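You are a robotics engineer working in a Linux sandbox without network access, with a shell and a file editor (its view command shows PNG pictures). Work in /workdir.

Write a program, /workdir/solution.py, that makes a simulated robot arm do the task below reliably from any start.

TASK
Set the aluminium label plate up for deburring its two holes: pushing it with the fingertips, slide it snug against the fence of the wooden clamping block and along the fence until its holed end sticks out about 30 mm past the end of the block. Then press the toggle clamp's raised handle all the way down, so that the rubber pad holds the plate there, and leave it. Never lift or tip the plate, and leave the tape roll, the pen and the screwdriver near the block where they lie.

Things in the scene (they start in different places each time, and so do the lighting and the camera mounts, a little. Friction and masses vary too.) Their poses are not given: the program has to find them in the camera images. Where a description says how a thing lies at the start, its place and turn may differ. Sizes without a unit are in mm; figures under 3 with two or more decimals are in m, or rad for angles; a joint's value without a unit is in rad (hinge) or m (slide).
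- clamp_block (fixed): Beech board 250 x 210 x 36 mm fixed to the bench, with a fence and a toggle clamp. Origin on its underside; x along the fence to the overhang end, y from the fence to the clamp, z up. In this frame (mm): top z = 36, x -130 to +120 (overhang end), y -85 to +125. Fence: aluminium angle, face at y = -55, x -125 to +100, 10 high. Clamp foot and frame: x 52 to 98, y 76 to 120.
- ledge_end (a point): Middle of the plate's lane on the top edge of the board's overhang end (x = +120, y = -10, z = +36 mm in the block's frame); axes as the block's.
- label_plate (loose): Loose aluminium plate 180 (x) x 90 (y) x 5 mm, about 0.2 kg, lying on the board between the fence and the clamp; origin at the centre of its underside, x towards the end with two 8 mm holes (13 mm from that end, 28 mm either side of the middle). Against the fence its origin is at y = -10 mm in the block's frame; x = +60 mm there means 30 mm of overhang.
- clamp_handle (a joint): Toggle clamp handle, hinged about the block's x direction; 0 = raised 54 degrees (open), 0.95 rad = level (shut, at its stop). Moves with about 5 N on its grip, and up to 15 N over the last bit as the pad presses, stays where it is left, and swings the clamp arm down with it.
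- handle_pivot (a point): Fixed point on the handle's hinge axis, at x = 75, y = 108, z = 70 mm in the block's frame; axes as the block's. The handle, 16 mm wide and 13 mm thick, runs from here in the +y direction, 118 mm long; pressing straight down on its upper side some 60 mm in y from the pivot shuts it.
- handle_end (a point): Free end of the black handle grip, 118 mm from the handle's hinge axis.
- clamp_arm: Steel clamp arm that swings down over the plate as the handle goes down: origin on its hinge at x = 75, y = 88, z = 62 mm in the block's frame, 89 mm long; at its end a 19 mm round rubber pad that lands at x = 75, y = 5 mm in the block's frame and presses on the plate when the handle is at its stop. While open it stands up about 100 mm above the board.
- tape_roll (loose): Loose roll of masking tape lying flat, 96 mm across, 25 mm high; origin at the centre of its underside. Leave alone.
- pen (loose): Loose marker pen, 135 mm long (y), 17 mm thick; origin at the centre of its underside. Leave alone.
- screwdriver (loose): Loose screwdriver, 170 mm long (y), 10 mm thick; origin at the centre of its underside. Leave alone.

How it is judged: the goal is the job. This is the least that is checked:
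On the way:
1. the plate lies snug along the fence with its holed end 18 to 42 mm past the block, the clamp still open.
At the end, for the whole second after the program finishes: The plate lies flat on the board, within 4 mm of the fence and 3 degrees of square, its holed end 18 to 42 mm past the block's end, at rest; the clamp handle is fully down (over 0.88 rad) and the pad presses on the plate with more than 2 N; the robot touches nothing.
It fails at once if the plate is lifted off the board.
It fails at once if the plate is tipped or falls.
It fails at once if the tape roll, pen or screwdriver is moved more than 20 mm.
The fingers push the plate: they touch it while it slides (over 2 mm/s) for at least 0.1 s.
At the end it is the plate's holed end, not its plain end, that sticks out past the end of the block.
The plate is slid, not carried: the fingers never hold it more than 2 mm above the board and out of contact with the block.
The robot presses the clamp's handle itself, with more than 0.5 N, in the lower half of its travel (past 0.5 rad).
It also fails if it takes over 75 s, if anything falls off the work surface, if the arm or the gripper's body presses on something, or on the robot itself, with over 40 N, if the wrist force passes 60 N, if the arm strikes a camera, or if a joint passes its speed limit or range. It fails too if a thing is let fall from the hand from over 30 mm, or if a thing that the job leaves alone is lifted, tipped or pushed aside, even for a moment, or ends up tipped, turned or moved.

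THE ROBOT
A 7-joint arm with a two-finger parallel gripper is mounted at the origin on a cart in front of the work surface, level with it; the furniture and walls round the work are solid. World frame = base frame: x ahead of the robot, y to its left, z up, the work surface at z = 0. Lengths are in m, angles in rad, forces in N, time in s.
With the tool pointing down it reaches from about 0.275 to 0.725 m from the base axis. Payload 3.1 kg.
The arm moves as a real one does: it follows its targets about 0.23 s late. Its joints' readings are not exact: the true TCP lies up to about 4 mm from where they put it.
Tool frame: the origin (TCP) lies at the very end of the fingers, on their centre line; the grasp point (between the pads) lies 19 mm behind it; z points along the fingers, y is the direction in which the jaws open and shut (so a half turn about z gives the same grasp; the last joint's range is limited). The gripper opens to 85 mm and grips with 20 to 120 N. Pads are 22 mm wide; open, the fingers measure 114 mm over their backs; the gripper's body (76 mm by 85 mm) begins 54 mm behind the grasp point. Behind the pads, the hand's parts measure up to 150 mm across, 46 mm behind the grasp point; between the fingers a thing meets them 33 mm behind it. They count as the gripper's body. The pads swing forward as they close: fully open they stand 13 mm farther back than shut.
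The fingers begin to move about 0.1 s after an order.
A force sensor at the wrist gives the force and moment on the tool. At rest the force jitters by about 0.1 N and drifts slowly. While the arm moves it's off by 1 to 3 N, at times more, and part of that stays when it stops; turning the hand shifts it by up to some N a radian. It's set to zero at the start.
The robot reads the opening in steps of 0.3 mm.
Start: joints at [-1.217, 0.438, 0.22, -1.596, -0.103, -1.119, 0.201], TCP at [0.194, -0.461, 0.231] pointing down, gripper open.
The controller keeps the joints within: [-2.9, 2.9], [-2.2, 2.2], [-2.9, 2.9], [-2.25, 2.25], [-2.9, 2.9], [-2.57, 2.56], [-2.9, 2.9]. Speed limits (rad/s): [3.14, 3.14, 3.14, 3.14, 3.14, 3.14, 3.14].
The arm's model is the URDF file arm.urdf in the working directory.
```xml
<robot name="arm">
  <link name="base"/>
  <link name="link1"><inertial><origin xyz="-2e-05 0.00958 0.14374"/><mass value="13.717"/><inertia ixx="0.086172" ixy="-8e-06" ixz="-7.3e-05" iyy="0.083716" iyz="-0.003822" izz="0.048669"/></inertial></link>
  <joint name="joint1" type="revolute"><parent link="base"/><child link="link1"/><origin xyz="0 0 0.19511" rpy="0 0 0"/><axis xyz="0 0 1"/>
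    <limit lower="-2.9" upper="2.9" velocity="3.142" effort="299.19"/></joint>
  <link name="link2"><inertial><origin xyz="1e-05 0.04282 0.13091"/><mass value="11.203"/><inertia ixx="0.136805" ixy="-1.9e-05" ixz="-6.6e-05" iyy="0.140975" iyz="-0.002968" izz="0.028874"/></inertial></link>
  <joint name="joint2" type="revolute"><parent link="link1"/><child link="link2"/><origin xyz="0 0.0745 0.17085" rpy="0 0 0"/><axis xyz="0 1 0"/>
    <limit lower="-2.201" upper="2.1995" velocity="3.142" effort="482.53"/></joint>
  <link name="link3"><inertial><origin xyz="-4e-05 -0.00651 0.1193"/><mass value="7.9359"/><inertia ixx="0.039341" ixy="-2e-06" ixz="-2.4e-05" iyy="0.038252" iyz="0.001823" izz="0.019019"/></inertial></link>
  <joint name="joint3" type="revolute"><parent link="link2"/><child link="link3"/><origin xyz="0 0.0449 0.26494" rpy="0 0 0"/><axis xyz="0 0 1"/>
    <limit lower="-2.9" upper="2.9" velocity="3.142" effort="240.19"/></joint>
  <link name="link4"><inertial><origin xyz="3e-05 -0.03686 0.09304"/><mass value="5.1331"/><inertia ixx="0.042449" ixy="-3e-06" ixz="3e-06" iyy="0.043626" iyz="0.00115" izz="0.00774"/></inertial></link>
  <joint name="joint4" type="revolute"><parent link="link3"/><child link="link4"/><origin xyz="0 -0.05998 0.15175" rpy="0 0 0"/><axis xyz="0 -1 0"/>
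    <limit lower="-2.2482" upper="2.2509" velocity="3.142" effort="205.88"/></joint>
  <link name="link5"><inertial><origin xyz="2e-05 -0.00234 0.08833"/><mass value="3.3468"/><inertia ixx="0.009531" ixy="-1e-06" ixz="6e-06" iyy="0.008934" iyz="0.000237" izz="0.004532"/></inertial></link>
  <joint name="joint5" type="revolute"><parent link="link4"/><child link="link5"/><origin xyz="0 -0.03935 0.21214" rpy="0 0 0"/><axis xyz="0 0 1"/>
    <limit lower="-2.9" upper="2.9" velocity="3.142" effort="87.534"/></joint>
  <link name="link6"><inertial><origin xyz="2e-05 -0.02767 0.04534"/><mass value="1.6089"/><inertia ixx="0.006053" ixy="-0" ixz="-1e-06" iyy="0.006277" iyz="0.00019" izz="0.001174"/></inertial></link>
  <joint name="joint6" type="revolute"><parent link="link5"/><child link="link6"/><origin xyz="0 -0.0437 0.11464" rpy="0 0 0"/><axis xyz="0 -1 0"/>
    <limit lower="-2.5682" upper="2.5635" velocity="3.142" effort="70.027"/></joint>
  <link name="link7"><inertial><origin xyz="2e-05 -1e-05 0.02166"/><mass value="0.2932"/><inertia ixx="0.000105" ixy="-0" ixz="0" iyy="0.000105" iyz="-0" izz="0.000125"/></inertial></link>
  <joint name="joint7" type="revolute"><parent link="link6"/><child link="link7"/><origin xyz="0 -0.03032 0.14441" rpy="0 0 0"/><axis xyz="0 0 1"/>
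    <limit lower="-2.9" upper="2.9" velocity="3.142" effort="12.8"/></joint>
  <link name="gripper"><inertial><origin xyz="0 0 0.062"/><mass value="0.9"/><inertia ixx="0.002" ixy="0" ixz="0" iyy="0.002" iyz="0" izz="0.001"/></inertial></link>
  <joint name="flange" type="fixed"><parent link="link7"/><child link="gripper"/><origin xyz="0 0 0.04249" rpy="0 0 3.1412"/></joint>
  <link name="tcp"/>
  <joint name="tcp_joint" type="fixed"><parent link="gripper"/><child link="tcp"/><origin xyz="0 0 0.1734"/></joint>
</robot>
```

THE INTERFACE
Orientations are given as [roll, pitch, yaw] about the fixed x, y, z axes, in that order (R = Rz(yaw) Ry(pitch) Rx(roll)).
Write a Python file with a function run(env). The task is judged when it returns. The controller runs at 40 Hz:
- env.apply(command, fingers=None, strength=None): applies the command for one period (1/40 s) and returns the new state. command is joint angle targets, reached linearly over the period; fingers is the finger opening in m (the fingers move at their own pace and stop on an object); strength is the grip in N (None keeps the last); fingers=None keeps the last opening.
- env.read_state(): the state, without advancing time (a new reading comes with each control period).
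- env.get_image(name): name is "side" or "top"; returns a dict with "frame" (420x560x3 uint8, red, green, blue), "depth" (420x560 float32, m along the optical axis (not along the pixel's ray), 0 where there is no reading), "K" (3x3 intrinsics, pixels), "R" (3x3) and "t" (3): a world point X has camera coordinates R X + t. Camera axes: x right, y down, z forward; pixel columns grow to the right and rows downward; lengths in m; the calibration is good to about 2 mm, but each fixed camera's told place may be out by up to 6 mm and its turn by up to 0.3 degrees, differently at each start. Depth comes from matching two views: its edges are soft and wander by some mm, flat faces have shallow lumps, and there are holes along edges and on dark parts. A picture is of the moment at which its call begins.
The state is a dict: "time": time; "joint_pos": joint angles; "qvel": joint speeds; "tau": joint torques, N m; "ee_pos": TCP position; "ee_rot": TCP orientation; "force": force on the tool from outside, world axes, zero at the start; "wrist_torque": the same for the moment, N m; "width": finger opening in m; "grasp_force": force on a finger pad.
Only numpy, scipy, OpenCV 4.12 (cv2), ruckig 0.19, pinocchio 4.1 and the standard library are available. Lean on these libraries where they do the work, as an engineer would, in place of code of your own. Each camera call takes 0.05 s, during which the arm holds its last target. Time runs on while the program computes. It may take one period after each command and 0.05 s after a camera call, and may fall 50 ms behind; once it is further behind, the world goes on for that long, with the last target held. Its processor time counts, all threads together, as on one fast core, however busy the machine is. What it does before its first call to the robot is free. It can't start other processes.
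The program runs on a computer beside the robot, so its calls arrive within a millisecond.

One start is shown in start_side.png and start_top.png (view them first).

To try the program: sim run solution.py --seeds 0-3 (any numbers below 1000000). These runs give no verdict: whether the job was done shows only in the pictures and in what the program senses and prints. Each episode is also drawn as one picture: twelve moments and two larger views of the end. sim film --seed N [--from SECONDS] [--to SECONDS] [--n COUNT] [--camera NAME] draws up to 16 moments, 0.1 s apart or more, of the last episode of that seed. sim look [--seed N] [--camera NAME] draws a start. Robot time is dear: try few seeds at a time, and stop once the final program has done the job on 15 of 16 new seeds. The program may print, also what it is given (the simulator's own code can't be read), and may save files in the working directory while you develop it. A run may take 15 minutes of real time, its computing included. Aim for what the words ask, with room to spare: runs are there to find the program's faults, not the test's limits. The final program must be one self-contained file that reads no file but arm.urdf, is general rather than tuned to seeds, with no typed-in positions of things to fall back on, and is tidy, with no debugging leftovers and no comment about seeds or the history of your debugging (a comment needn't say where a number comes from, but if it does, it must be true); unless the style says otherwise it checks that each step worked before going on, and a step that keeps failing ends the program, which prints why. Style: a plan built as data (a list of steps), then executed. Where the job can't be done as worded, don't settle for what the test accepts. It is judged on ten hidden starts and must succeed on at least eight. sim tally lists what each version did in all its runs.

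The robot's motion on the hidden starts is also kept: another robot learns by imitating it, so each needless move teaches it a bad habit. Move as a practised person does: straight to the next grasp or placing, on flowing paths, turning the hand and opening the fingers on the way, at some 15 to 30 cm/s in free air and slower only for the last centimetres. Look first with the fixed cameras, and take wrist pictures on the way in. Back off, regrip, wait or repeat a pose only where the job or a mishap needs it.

View /workdir/start_side.png

View /workdir/start_top.png

```bash
cd /workdir; ls -la; sim --help; cat arm.urdf | head -50; python -V; nproc
```

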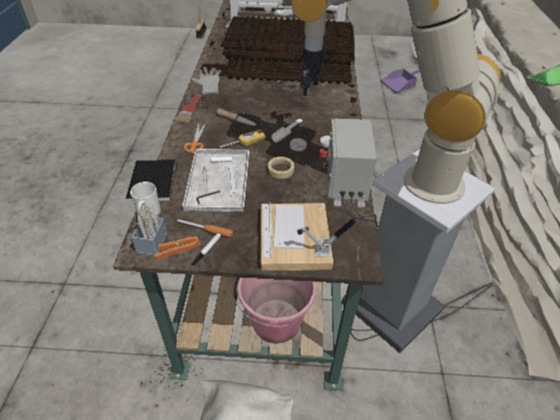

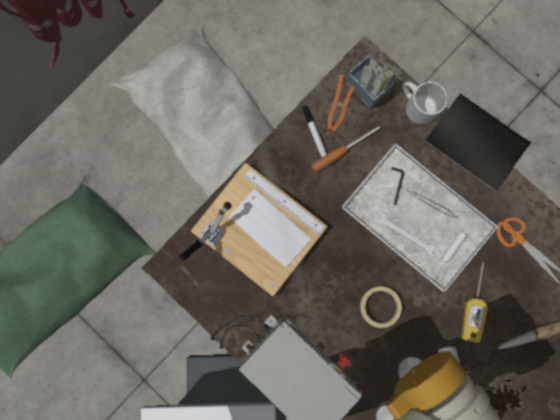

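```text
total 688
drwxr-xr-x  3 agent agent   4096 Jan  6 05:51 .
drwxr-xr-x 23 root  root    4096 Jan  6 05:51 ..
-rw-r--r--  1 agent agent   3505 Jan  1  1970 arm.urdf
drwxr-xr-x  2 agent agent   4096 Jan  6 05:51 pics
-rw-r--r--  1 agent agent 372490 Jan  1  1970 start_side.png
-rw-r--r--  1 agent agent 314870 Jan  1  1970 start_top.png
usage: sim [-h] {run,look,film,tally} ...

positional arguments:
  {run,look,film,tally}

options:
  -h, --help            show this help message and exit
<robot name="arm">
  <link name="base"/>
  <link name="link1"><inertial><origin xyz="-2e-05 0.00958 0.14374"/><mass value="13.717"/><inertia ixx="0.086172" ixy="-8e-06" ixz="-7.3e-05" iyy="0.083716" iyz="-0.003822" izz="0.048669"/></inertial></link>
  <joint name="joint1" type="revolute"><parent link="base"/><child link="link1"/><origin xyz="0 0 0.19511" rpy="0 0 0"/><axis xyz="0 0 1"/>
    <limit lower="-2.9" upper="2.9" velocity="3.142" effort="299.19"/></joint>
  <link name="link2"><inertial><origin xyz="1e-05 0.04282 0.13091"/><mass value="11.203"/><inertia ixx="0.136805" ixy="-1.9e-05" ixz="-6.6e-05" iyy="0.140975" iyz="-0.002968" izz="0.028874"/></inertial></link>
  <joint name="joint2" type="revolute"><parent link="link1"/><child link="link2"/><origin xyz="0 0.0745 0.17085" rpy="0 0 0"/><axis xyz="0 1 0"/>
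    <limit lower="-2.201" upper="2.1995" velocity="3.142" effort="482.53"/></joint>
  <link name="link3"><inertial><origin xyz="-4e-05 -0.00651 0.1193"/><mass value="7.9359"/><inertia ixx="0.039341" ixy="-2e-06" ixz="-2.4e-05" iyy="0.038252" iyz="0.001823" izz="0.019019"/></inertial></link>
  <joint name="joint3" type="revolute"><parent link="link2"/><child link="link3"/><origin xyz="0 0.0449 0.26494" rpy="0 0 0"/><axis xyz="0 0 1"/>
    <limit lower="-2.9" upper="2.9" velocity="3.142" effort="240.19"/></joint>
  <link name="link4"><inertial><origin xyz="3e-05 -0.03686 0.09304"/><mass value="5.1331"/><inertia ixx="0.042449" ixy="-3e-06" ixz="3e-06" iyy="0.043626" iyz="0.00115" izz="0.00774"/></inertial></link>
  <joint name="joint4" type="revolute"><parent link="link3"/><child link="link4"/><origin xyz="0 -0.05998 0.15175" rpy="0 0 0"/><axis xyz="0 -1 0"/>
    <limit lower="-2.2482" upper="2.2509" velocity="3.142" effort="205.88"/></joint>
  <link name="link5"><inertial><origin xyz="2e-05 -0.00234 0.08833"/><mass value="3.3468"/><inertia ixx="0.009531" ixy="-1e-06" ixz="6e-06" iyy="0.008934" iyz="0.000237" izz="0.004532"/></inertial></link>
  <joint name="joint5" type="revolute"><parent link="link4"/><child link="link5"/><origin xyz="0 -0.03935 0.21214" rpy="0 0 0"/><axis xyz="0 0 1"/>
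    <limit lower="-2.9" upper="2.9" velocity="3.142" effort="87.534"/></joint>
  <link name="link6"><inertial><origin xyz="2e-05 -0.02767 0.04534"/><mass value="1.6089"/><inertia ixx="0.006053" ixy="-0" ixz="-1e-06" iyy="0.006277" iyz="0.00019" izz="0.001174"/></inertial></link>
  <joint name="joint6" type="revolute"><parent link="link5"/><child link="link6"/><origin xyz="0 -0.0437 0.11464" rpy="0 0 0"/><axis xyz="0 -1 0"/>
    <limit lower="-2.5682" upper="2.5635" velocity="3.142" effort="70.027"/></joint>
  <link name="link7"><inertial><origin xyz="2e-05 -1e-05 0.02166"/><mass value="0.2932"/><inertia ixx="0.000105" ixy="-0" ixz="0" iyy="0.000105" iyz="-0" izz="0.000125"/></inertial></link>
  <joint name="joint7" type="revolute"><parent link="link6"/><child link="link7"/><origin xyz="0 -0.03032 0.14441" rpy="0 0 0"/><axis xyz="0 0 1"/>
    <limit lower="-2.9" upper="2.9" velocity="3.142" effort="12.8"/></joint>
  <link name="gripper"><inertial><origin xyz="0 0 0.062"/><mass value="0.9"/><inertia ixx="0.002" ixy="0" ixz="0" iyy="0.002" iyz="0" izz="0.001"/></inertial></link>
  <joint name="flange" type="fixed"><parent link="link7"/><child link="gripper"/><origin xyz="0 0 0.04249" rpy="0 0 3.1412"/></joint>
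  <link name="tcp"/>
  <joint name="tcp_joint" type="fixed"><parent link="gripper"/><child link="tcp"/><origin xyz="0 0 0.1734"/></joint>
</robot>Python 3.13.15
4
```

```bash
cd /workdir; for c in run look film tally; do sim $c --help; done; for s in 1 2 3; do sim look --seed $s; done; ls pics; python -c "import matplotlib, PIL"
```

```text
usage: sim run [-h] [--seeds SEEDS] [--film] program

positional arguments:
  program

options:
  -h, --help     show this help message and exit
  --seeds SEEDS
  --film
usage: sim look [-h] [--seed SEED] [--camera CAMERA]

options:
  -h, --help       show this help message and exit
  --seed SEED
  --camera CAMERA
usage: sim film [-h] [--seed SEED] [--from START] [--to STOP] [--n N]
                [--camera CAMERA]

options:
  -h, --help       show this help message and exit
  --seed SEED
  --from START
  --to STOP
  --n N
  --camera CAMERA
usage: sim tally [-h] [program]

positional arguments:
  program

options:
  -h, --help  show this help message and exit
picture: /workdir/pics/look_1.png
picture: /workdir/pics/look_2.png
picture: /workdir/pics/look_3.png
look_1.png
look_2.png
look_3.png
Traceback (most recent call last):
  File "<string>", line 1, in <module>
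    import matplotlib, PIL
ModuleNotFoundError: No module named 'matplotlib'
```

View /workdir/pics/look_1.png

View /workdir/pics/look_2.png

View /workdir/pics/look_3.png

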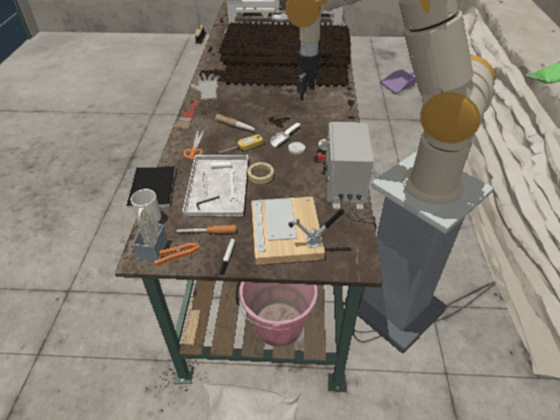

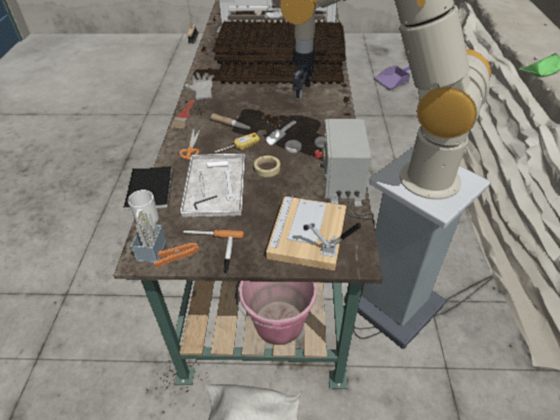

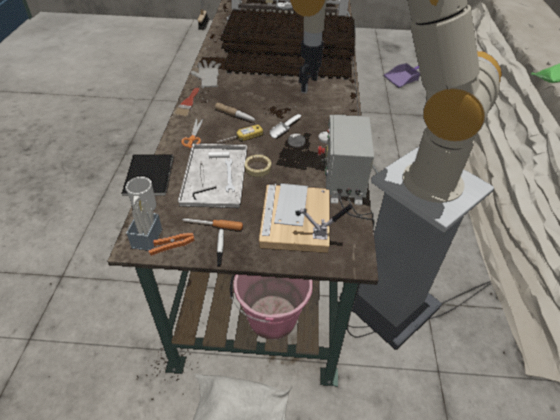

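```bash
cd /workdir; mkdir -p data; cat > cap.py <<'E'
import numpy as np, pickle, glob
def run(env):
    d={'state':env.read_state()}
    for n in ('top','side'):
        d[n]=[env.get_image(n) for _ in range(3)]
    k=len(glob.glob('/workdir/data/c*.pkl'))
    import hashlib
    h=hashlib.md5(d['top'][0]['t'].tobytes()).hexdigest()[:6]
    pickle.dump(d,open(f'/workdir/data/c_{h}.pkl','wb'))
    print(h,d['state'])
    for n in ('top','side'):
        i=d[n][0]; print(n,i['K'],i['R'],-i['R'].T@i['t'])
E
time sim run cap.py --seeds 0-7; ls data pics
```

```text
seed 0: ran (1.6 s)
  peaks (forces smoothed over 0.04 s; joint_speed as a share of its limit): {'wrist_N': 0.29, 'joint_speed': 0.0}
  printed:
    5e1d94 {'time': 0.0, 'joint_pos': array([-1.2166145 ,  0.44516827,  0.22060535, -1.59596698, -0.10169616,
           -1.11939057,  0.20130606]), 'qvel': array([-0.0097465 , -0.00398775, -0.00889833,  0.00179694, -0.00068803,
            0.00485217,  0.00041205]), 'tau': array([-5.90322092e-02, -6.24617277e+01, -3.39392966e+00,  3.10197041e+01,
           -1.84768389e+00, -2.45071123e-03,  5.77141384e-02]), 'ee_pos': array([ 0.19406288, -0.4595403 ,  0.22746874]), 'ee_rot': array([-3.13989207,  0.0077623 , -1.1726443 ]), 'force': array([0., 0., 0.]), 'wrist_torque': array([-0.00209404, -0.0013545 , -0.00314977]), 'grasp_force': 0.0, 'width': 0.08534599999999999}
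    top [[593.34323342   0.         275.02377283]
     [  0.         593.34323342 215.29062059]
     [  0.           0.           1.        ]] [[ 0.00266157 -0.9999948   0.00181843]
     [-0.99424722 -0.00284097 -0.10707187]
     [ 0.10707648 -0.00152299 -0.99424962]] [ 0.44677438 -0.16071109  1.42669472]
    side [[439.9253693    0.         279.39704024]
     [  0.         439.9253693  207.69390017]
     [  0.           0.           1.        ]] [[-0.74529848  0.66668067 -0.00818951]
     [ 0.46436246  0.51022964 -0.72390138]
     [-0.47843253 -0.5433255  -0.68985485]] [1.19859683 0.52439476 1.03260249]
seed 1: ran (1.6 s)
  peaks (forces smoothed over 0.04 s; joint_speed as a share of its limit): {'wrist_N': 0.29, 'joint_speed': 0.0}
  printed:
    e682a3 {'time': 0.0, 'joint_pos': array([-1.21661027,  0.44517214,  0.22059946, -1.59597118, -0.10169497,
           -1.11937939,  0.20129771]), 'qvel': array([-0.0092596 , -0.00275122, -0.00254588,  0.00467737, -0.00027008,
            0.00232482,  0.00136596]), 'tau': array([-5.06148123e-02, -6.23990943e+01, -3.36381949e+00,  3.10942622e+01,
           -1.79189083e+00,  2.16049129e-02,  5.67334673e-02]), 'ee_pos': array([ 0.19406321, -0.45954077,  0.22746572]), 'ee_rot': array([-3.13989174,  0.00775966, -1.17263721]), 'force': array([0., 0., 0.]), 'wrist_torque': array([ 0.00310822, -0.00711147,  0.002104  ]), 'grasp_force': 0.0, 'width': 0.08534599999999999}
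    top [[593.34323342   0.         275.02377283]
     [  0.         593.34323342 215.29062059]
     [  0.           0.           1.        ]] [[-0.0192567  -0.99980212  0.00498989]
     [-0.9963996   0.01877854 -0.08267527]
     [ 0.0825652  -0.00656398 -0.99656405]] [ 0.44655061 -0.17140168  1.42221097]
    side [[439.9253693    0.         279.39704024]
     [  0.         439.9253693  207.69390017]
     [  0.           0.           1.        ]] [[-0.7415026   0.67091504 -0.00684788]
     [ 0.47071572  0.51291292 -0.71787676]
     [-0.47812195 -0.53553089 -0.69613653]] [1.21617914 0.52938637 1.05580506]
seed 2: ran (1.6 s)
  peaks (forces smoothed over 0.04 s; joint_speed as a share of its limit): {'wrist_N': 0.29, 'joint_speed': 0.0}
  printed:
    3e194b {'time': 0.0, 'joint_pos': array([-1.21660458,  0.44517229,  0.22060217, -1.59596737, -0.10169957,
           -1.119376  ,  0.20130053]), 'qvel': array([-0.00434133, -0.00142275, -0.00414545, -0.00063044, -0.00068111,
            0.00062591,  0.00033673]), 'tau': array([-6.01621402e-02, -6.24565847e+01, -3.45743010e+00,  3.10190210e+01,
           -1.83052480e+00,  1.80013031e-03, -1.00338156e-02]), 'ee_pos': array([ 0.19406764, -0.45954303,  0.22746694]), 'ee_rot': array([-3.13989336,  0.00775186, -1.17263023]), 'force': array([0., 0., 0.]), 'wrist_torque': array([ 0.0007828 ,  0.00408389, -0.00222424]), 'grasp_force': 0.0, 'width': 0.08534599999999999}
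    top [[593.34323342   0.         275.02377283]
     [  0.         593.34323342 215.29062059]
     [  0.           0.           1.        ]] [[-0.02931632 -0.99955271 -0.00591093]
     [-0.9941649   0.02977143 -0.10368134]
     [ 0.10381094  0.00283689 -0.994593  ]] [ 0.43282253 -0.17892625  1.45107994]
    side [[439.9253693    0.         279.39704024]
     [  0.         439.9253693  207.69390017]
     [  0.           0.           1.        ]] [[-0.72981495  0.68348856 -0.01461216]
     [ 0.48890195  0.50686095 -0.70997666]
     [-0.4778546  -0.5252955  -0.70407359]] [1.22125821 0.52433372 1.05089213]
seed 3: ran (1.6 s)
  peaks (forces smoothed over 0.04 s; joint_speed as a share of its limit): {'wrist_N': 0.29, 'joint_speed': 0.0}
  printed:
    fac14b {'time': 0.0, 'joint_pos': array([-1.21660868,  0.44517153,  0.22059795, -1.59596785, -0.10168928,
           -1.11938162,  0.20130186]), 'qvel': array([-6.07932986e-03, -7.65613010e-04, -6.79789173e-03,  1.44799249e-04,
           -2.29422849e-03, -2.22843536e-03, -9.74747908e-05]), 'tau': array([ 3.42711412e-03, -6.24298380e+01, -3.42472988e+00,  3.09618208e+01,
           -1.83215315e+00,  3.81541431e-02,  6.98053314e-02]), 'ee_pos': array([ 0.19406496, -0.45954028,  0.22746669]), 'ee_rot': array([-3.13988738,  0.00775901, -1.17264391]), 'force': array([0., 0., 0.]), 'wrist_torque': array([-0.00206866, -0.00287581, -0.00439761]), 'grasp_force': 0.0, 'width': 0.08534599999999999}
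    top [[593.34323342   0.         275.02377283]
     [  0.         593.34323342 215.29062059]
     [  0.           0.           1.        ]] [[-0.01247517 -0.99991523 -0.00372937]
     [-0.99585045  0.01276053 -0.09010575]
     [ 0.0901457   0.00258981 -0.99592522]] [ 0.44807284 -0.17935237  1.44599684]
    side [[439.9253693    0.         279.39704024]
     [  0.         439.9253693  207.69390017]
     [  0.           0.           1.        ]] [[-0.75557644  0.65488138  0.01531755]
     [ 0.45740821  0.54418976 -0.70330309]
     [-0.46891575 -0.52439287 -0.71072508]] [1.19821082 0.52187699 1.04758864]
seed 4: ran (1.6 s)
  peaks (forces smoothed over 0.04 s; joint_speed as a share of its limit): {'wrist_N': 0.29, 'joint_speed': 0.0}
  printed:
    9f0e5c {'time': 0.0, 'joint_pos': array([-1.21660927,  0.44517232,  0.22060098, -1.59596446, -0.10169409,
           -1.11938191,  0.20129269]), 'qvel': array([-0.00737958, -0.00408737, -0.0076694 ,  0.00258221, -0.00101723,
           -0.0008695 , -0.00010611]), 'tau': array([-3.76850472e-02, -6.25072742e+01, -3.44761816e+00,  3.10305072e+01,
           -1.86064587e+00,  8.42557624e-02, -2.52067554e-02]), 'ee_pos': array([ 0.19406574, -0.45954242,  0.22746748]), 'ee_rot': array([-3.13988972,  0.00775582, -1.17263081]), 'force': array([0., 0., 0.]), 'wrist_torque': array([ 0.0081682 , -0.00586674,  0.00877171]), 'grasp_force': 0.0, 'width': 0.08534599999999999}
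    top [[593.34323342   0.         275.02377283]
     [  0.         593.34323342 215.29062059]
     [  0.           0.           1.        ]] [[-0.03282056 -0.99944776  0.00519546]
     [-0.99349505  0.03205706 -0.10927001]
     [ 0.10904311 -0.00874796 -0.99399853]] [ 0.44874068 -0.17319496  1.41880871]
    side [[439.9253693    0.         279.39704024]
     [  0.         439.9253693  207.69390017]
     [  0.           0.           1.        ]] [[-0.7758629   0.63053072  0.02162826]
     [ 0.42669062  0.54967436 -0.71818745]
     [-0.46472775 -0.54798642 -0.69551349]] [1.20519627 0.53065677 1.05636715]
seed 5: ran (1.6 s)
  peaks (forces smoothed over 0.04 s; joint_speed as a share of its limit): {'wrist_N': 0.29, 'joint_speed': 0.0}
  printed:
    0befd8 {'time': 0.0, 'joint_pos': array([-1.21660836,  0.44516784,  0.22059988, -1.5959743 , -0.10169328,
           -1.11938721,  0.20129141]), 'qvel': array([-0.00805002, -0.00556025, -0.00512831,  0.00174504, -0.00082659,
           -0.00440192, -0.00203656]), 'tau': array([-1.15608017e-02, -6.25224868e+01, -3.39021364e+00,  3.09329910e+01,
           -1.87194822e+00, -1.37547797e-02,  8.32738929e-02]), 'ee_pos': array([ 0.19406259, -0.45953687,  0.22746685]), 'ee_rot': array([-3.13989226,  0.00776638, -1.17262904]), 'force': array([0., 0., 0.]), 'wrist_torque': array([-0.00069031,  0.00184773,  0.00296193]), 'grasp_force': 0.0, 'width': 0.08534599999999999}
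    top [[593.34323342   0.         275.02377283]
     [  0.         593.34323342 215.29062059]
     [  0.           0.           1.        ]] [[-0.01980359 -0.99980237  0.00174588]
     [-0.99318024  0.01947169 -0.11495154]
     [ 0.11489482 -0.00401043 -0.99336957]] [ 0.4231598  -0.17301043  1.44881691]
    side [[439.9253693    0.         279.39704024]
     [  0.         439.9253693  207.69390017]
     [  0.           0.           1.        ]] [[-0.71136373  0.70268419 -0.01402063]
     [ 0.49871963  0.4906226  -0.71454054]
     [-0.4952175  -0.51529059 -0.69945353]] [1.22713497 0.51919237 1.04168528]
seed 6: ran (1.6 s)
  peaks (forces smoothed over 0.04 s; joint_speed as a share of its limit): {'wrist_N': 0.29, 'joint_speed': 0.0}
  printed:
    4c7e46 {'time': 0.0, 'joint_pos': array([-1.21661487,  0.44516714,  0.22059973, -1.59596967, -0.10170097,
           -1.11937673,  0.20129872]), 'qvel': array([-0.0061974 , -0.00434802, -0.00720333,  0.00282849, -0.00161655,
           -0.00107293,  0.00020921]), 'tau': array([ 1.54311392e-02, -6.24023399e+01, -3.39125668e+00,  3.10309400e+01,
           -1.89962434e+00,  3.39051903e-02,  1.30040299e-02]), 'ee_pos': array([ 0.19406087, -0.459545  ,  0.22746903]), 'ee_rot': array([-3.13989635,  0.00774948, -1.17264011]), 'force': array([0., 0., 0.]), 'wrist_torque': array([0.00359355, 0.00130773, 0.00166671]), 'grasp_force': 0.0, 'width': 0.08534599999999999}
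    top [[593.34323342   0.         275.02377283]
     [  0.         593.34323342 215.29062059]
     [  0.           0.           1.        ]] [[ 0.02381505 -0.99971374 -0.00229644]
     [-0.99461946 -0.02346191 -0.10090424]
     [ 0.10082148  0.00468712 -0.99489349]] [ 0.43093986 -0.19173408  1.44971505]
    side [[439.9253693    0.         279.39704024]
     [  0.         439.9253693  207.69390017]
     [  0.           0.           1.        ]] [[-0.73411353  0.67902627 -0.00080674]
     [ 0.48574876  0.52432511 -0.69937924]
     [-0.47447389 -0.51381564 -0.71475032]] [1.2014447  0.51933425 1.05682203]
seed 7: ran (1.6 s)
  peaks (forces smoothed over 0.04 s; joint_speed as a share of its limit): {'wrist_N': 0.29, 'joint_speed': 0.0}
  printed:
    e8abcb {'time': 0.0, 'joint_pos': array([-1.21661333,  0.44517246,  0.22059883, -1.59597592, -0.10169405,
           -1.11938585,  0.2012985 ]), 'qvel': array([-0.00626618, -0.00231653, -0.00340843, -0.00011127, -0.00106727,
            0.00110007, -0.00135296]), 'tau': array([ 6.94853695e-02, -6.25000151e+01, -3.49542573e+00,  3.10889006e+01,
           -1.86525104e+00, -6.97880287e-02,  6.23175627e-02]), 'ee_pos': array([ 0.19405926, -0.4595372 ,  0.22746416]), 'ee_rot': array([-3.13989321,  0.00777115, -1.17264157]), 'force': array([0., 0., 0.]), 'wrist_torque': array([-0.00438655,  0.00293761,  0.00795816]), 'grasp_force': 0.0, 'width': 0.08534599999999999}
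    top [[593.34323342   0.         275.02377283]
     [  0.         593.34323342 215.29062059]
     [  0.           0.           1.        ]] [[-0.01575109 -0.99953966  0.02593013]
     [-0.99587477  0.01336507 -0.08974869]
     [ 0.08936082 -0.02723681 -0.99562684]] [ 0.44787058 -0.16247606  1.41893214]
    side [[439.9253693    0.         279.39704024]
     [  0.         439.9253693  207.69390017]
     [  0.           0.           1.        ]] [[-0.7506747   0.6604921   0.01541701]
     [ 0.45039942  0.52868978 -0.71946333]
     [-0.48335066 -0.53313911 -0.6943593 ]] [1.20039653 0.50537897 1.02685983]
8 run
data:
c_0befd8.pkl
c_3e194b.pkl
c_4c7e46.pkl
c_5e1d94.pkl
c_9f0e5c.pkl
c_e682a3.pkl
c_e8abcb.pkl
c_fac14b.pkl

pics:
look_1.png
look_2.png
look_3.png

real	0m17.692s
user	0m0.034s
sys	0m0.004s
```

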